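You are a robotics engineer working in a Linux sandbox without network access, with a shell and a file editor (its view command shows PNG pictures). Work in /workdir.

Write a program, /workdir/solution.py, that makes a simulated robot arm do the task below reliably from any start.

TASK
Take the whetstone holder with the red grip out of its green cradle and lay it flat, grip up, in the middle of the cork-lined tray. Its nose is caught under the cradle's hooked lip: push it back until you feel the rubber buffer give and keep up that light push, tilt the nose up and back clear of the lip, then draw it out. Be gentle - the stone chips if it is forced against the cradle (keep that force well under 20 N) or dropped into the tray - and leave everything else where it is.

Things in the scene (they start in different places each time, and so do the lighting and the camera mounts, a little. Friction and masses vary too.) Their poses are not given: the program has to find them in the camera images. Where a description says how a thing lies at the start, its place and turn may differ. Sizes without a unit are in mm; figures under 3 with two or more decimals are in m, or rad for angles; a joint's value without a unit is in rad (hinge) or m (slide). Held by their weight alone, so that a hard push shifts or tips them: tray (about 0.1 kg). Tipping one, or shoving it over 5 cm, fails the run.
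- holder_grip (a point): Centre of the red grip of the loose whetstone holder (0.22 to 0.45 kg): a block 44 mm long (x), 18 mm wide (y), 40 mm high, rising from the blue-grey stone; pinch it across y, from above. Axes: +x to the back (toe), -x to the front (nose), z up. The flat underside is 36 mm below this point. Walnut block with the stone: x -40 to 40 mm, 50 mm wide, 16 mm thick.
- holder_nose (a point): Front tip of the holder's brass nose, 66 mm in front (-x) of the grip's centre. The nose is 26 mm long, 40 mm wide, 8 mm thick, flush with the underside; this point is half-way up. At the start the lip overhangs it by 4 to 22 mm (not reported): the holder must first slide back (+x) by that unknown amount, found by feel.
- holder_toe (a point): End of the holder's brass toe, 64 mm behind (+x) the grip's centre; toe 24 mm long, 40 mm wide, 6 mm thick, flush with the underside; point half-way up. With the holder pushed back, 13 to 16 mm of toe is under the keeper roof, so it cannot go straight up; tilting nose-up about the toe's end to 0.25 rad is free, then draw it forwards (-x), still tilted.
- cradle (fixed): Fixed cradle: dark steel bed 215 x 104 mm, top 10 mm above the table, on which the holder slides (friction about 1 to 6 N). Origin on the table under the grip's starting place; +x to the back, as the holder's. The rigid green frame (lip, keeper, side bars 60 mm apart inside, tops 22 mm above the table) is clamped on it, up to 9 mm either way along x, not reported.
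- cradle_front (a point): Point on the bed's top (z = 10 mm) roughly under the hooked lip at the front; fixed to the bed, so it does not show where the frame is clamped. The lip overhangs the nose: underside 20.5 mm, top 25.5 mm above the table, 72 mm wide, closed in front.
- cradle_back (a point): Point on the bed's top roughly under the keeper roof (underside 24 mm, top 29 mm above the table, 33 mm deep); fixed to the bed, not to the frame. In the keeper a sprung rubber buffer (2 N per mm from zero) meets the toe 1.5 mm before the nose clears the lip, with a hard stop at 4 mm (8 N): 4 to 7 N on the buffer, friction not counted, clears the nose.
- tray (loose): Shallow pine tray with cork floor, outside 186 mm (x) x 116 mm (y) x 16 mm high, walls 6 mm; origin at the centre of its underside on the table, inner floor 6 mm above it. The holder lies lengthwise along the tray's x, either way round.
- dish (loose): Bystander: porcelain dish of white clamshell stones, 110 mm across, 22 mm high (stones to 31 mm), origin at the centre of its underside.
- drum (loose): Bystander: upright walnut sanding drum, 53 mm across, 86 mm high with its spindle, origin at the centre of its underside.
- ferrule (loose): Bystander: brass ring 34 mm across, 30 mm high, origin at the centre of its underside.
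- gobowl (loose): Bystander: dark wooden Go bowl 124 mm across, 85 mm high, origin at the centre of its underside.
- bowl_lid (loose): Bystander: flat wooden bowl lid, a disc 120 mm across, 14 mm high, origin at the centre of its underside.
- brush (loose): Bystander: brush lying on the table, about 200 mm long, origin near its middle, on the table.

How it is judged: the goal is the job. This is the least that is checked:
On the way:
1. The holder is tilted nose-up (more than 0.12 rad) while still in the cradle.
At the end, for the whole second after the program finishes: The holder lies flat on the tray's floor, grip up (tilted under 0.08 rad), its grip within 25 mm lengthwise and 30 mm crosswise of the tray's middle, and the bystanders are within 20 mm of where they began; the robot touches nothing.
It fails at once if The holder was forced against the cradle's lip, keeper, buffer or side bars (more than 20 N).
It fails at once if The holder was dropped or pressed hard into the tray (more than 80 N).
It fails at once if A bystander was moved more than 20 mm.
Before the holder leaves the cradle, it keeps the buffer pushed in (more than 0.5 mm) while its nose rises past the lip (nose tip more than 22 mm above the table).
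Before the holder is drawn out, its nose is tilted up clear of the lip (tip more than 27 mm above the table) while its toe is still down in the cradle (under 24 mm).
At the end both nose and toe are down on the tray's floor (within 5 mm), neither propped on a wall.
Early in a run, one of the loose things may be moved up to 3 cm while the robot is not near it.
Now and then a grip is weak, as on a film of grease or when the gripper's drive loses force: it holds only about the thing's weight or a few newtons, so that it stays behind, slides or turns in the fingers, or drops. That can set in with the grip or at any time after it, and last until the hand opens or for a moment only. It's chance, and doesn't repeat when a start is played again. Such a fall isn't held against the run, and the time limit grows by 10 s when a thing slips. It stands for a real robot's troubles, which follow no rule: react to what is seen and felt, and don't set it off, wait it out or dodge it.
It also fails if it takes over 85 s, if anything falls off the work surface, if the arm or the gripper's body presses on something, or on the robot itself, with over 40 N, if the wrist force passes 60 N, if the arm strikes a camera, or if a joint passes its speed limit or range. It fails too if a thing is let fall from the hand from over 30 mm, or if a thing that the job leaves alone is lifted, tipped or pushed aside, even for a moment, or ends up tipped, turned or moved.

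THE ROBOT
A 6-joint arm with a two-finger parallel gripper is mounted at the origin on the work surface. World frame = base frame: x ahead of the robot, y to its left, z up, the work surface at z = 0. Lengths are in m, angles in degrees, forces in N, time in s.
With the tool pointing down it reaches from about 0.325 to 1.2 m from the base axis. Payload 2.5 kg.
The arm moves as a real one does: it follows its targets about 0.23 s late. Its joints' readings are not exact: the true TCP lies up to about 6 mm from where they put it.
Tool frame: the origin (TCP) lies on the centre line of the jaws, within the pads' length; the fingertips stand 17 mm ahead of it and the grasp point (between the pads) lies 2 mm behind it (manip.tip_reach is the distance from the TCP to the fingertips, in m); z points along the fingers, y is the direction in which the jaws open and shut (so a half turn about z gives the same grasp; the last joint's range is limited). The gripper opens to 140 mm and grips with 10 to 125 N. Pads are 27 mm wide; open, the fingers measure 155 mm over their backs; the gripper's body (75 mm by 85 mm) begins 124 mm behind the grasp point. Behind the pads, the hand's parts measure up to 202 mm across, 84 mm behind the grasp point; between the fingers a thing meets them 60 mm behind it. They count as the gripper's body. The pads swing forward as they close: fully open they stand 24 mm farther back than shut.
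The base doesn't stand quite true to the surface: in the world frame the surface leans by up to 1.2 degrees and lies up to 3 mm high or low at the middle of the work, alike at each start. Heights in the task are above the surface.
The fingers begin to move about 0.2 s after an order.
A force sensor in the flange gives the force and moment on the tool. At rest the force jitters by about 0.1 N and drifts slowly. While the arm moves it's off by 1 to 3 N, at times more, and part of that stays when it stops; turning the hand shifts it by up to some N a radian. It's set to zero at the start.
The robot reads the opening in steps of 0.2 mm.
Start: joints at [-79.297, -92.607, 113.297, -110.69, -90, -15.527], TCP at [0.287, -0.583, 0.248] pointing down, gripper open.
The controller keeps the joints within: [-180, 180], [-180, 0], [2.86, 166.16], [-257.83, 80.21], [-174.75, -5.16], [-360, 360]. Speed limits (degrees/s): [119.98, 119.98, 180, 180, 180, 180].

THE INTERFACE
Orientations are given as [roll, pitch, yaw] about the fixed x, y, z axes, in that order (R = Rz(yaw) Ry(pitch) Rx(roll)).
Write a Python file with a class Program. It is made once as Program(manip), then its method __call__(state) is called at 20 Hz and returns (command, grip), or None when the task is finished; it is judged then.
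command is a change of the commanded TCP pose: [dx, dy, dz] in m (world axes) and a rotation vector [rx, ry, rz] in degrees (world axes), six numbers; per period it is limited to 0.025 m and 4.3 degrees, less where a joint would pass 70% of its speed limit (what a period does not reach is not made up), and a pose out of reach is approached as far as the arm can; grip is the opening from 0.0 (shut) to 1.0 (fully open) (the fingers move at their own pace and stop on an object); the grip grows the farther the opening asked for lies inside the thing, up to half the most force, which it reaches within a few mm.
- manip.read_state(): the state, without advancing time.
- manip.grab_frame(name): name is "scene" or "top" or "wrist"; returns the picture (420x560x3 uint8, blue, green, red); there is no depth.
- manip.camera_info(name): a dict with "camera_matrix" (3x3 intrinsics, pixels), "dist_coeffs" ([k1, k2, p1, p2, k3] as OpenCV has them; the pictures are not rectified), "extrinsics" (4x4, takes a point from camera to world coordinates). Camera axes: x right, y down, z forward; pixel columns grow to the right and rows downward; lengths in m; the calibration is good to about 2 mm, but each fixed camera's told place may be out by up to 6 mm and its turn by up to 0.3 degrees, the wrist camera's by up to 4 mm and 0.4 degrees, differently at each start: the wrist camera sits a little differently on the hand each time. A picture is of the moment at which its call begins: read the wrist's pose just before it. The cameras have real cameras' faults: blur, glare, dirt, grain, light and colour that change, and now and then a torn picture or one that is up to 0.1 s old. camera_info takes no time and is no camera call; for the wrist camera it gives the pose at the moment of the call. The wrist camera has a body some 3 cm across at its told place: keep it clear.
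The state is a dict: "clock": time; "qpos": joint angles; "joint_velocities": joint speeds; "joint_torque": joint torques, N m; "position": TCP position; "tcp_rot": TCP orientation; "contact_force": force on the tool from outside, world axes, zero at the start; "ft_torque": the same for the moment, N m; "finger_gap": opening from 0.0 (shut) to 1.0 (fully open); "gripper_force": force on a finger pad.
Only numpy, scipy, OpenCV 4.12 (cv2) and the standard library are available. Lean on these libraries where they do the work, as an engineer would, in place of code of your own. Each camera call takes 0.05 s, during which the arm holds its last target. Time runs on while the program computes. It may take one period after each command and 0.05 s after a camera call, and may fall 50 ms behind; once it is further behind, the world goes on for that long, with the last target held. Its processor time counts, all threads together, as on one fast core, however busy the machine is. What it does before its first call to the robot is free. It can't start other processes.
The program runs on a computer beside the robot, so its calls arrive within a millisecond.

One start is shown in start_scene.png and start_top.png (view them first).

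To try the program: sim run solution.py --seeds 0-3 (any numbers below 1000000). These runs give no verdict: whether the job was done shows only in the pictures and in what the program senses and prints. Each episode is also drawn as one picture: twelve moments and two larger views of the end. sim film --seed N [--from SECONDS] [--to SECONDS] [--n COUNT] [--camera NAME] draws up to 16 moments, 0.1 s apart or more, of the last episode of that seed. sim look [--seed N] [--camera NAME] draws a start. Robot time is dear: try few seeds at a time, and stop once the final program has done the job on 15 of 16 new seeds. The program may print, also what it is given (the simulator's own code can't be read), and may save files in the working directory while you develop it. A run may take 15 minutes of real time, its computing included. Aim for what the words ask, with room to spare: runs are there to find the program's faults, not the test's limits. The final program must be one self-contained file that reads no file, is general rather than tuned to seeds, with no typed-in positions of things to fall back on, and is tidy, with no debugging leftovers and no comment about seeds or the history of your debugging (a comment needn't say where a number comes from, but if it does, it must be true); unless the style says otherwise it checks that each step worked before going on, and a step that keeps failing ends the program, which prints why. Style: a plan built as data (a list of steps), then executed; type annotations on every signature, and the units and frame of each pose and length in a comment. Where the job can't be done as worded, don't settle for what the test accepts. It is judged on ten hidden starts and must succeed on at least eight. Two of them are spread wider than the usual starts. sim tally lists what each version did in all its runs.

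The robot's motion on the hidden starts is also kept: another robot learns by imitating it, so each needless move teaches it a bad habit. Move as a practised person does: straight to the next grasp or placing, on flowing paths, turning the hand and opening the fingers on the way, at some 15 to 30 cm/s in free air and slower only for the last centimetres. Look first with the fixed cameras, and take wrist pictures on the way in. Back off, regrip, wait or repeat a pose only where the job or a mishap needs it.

View /workdir/start_scene.png

View /workdir/start_top.png

```bash
cd /workdir; ls -la; sim --help; sim run --help; sim look --help; sim film --help; python3 -V; nproc
```

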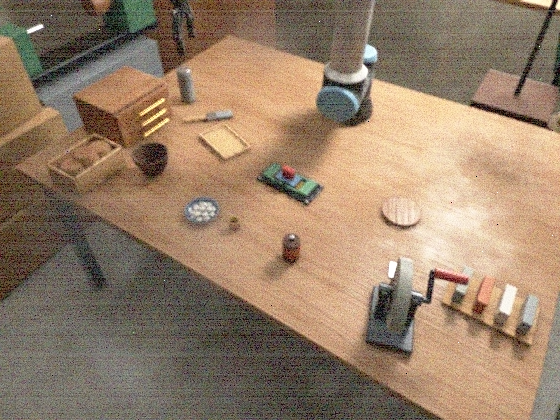

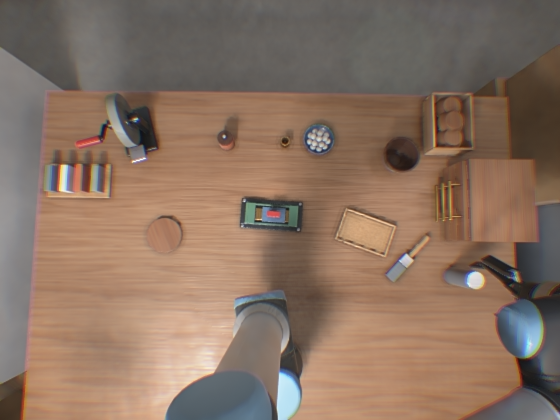

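```text
total 796
drwxr-xr-x  3 agent agent   4096 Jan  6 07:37 .
drwxr-xr-x 23 root  root    4096 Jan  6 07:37 ..
drwxr-xr-x  2 agent agent   4096 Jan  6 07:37 pics
-rw-r--r--  1 agent agent 569904 Jan  1  1970 start_scene.png
-rw-r--r--  1 agent agent 225441 Jan  1  1970 start_top.png
usage: sim [-h] {run,look,film,tally} ...

positional arguments:
  {run,look,film,tally}

options:
  -h, --help            show this help message and exit
usage: sim run [-h] [--seeds SEEDS] [--film] program

positional arguments:
  program

options:
  -h, --help     show this help message and exit
  --seeds SEEDS
  --film
usage: sim look [-h] [--seed SEED] [--camera CAMERA]

options:
  -h, --help       show this help message and exit
  --seed SEED
  --camera CAMERA
usage: sim film [-h] [--seed SEED] [--from START] [--to STOP] [--n N]
                [--camera CAMERA]

options:
  -h, --help       show this help message and exit
  --seed SEED
  --from START
  --to STOP
  --n N
  --camera CAMERA
Python 3.13.15
4
```

```bash
cd /workdir; for s in 1 2 3 4 5 6; do sim look --seed $s --camera top; done; sim look --seed 1 --camera wrist; sim look --seed 1; ls pics; sim tally; python3 -c "import cv2,scipy,numpy;print(cv2.__version__,scipy.__version__,numpy.__version__)"; pip list 2>/dev/null
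```

```text
picture: /workdir/pics/look_1.png
picture: /workdir/pics/look_2.png
picture: /workdir/pics/look_3.png
picture: /workdir/pics/look_4.png
picture: /workdir/pics/look_5.png
picture: /workdir/pics/look_6.png
picture: /workdir/pics/look_7.png
picture: /workdir/pics/look_8.png
look_1.png
look_2.png
look_3.png
look_4.png
look_5.png
look_6.png
look_7.png
look_8.png
no runs yet
4.12.0 1.16.1 2.3.5
```

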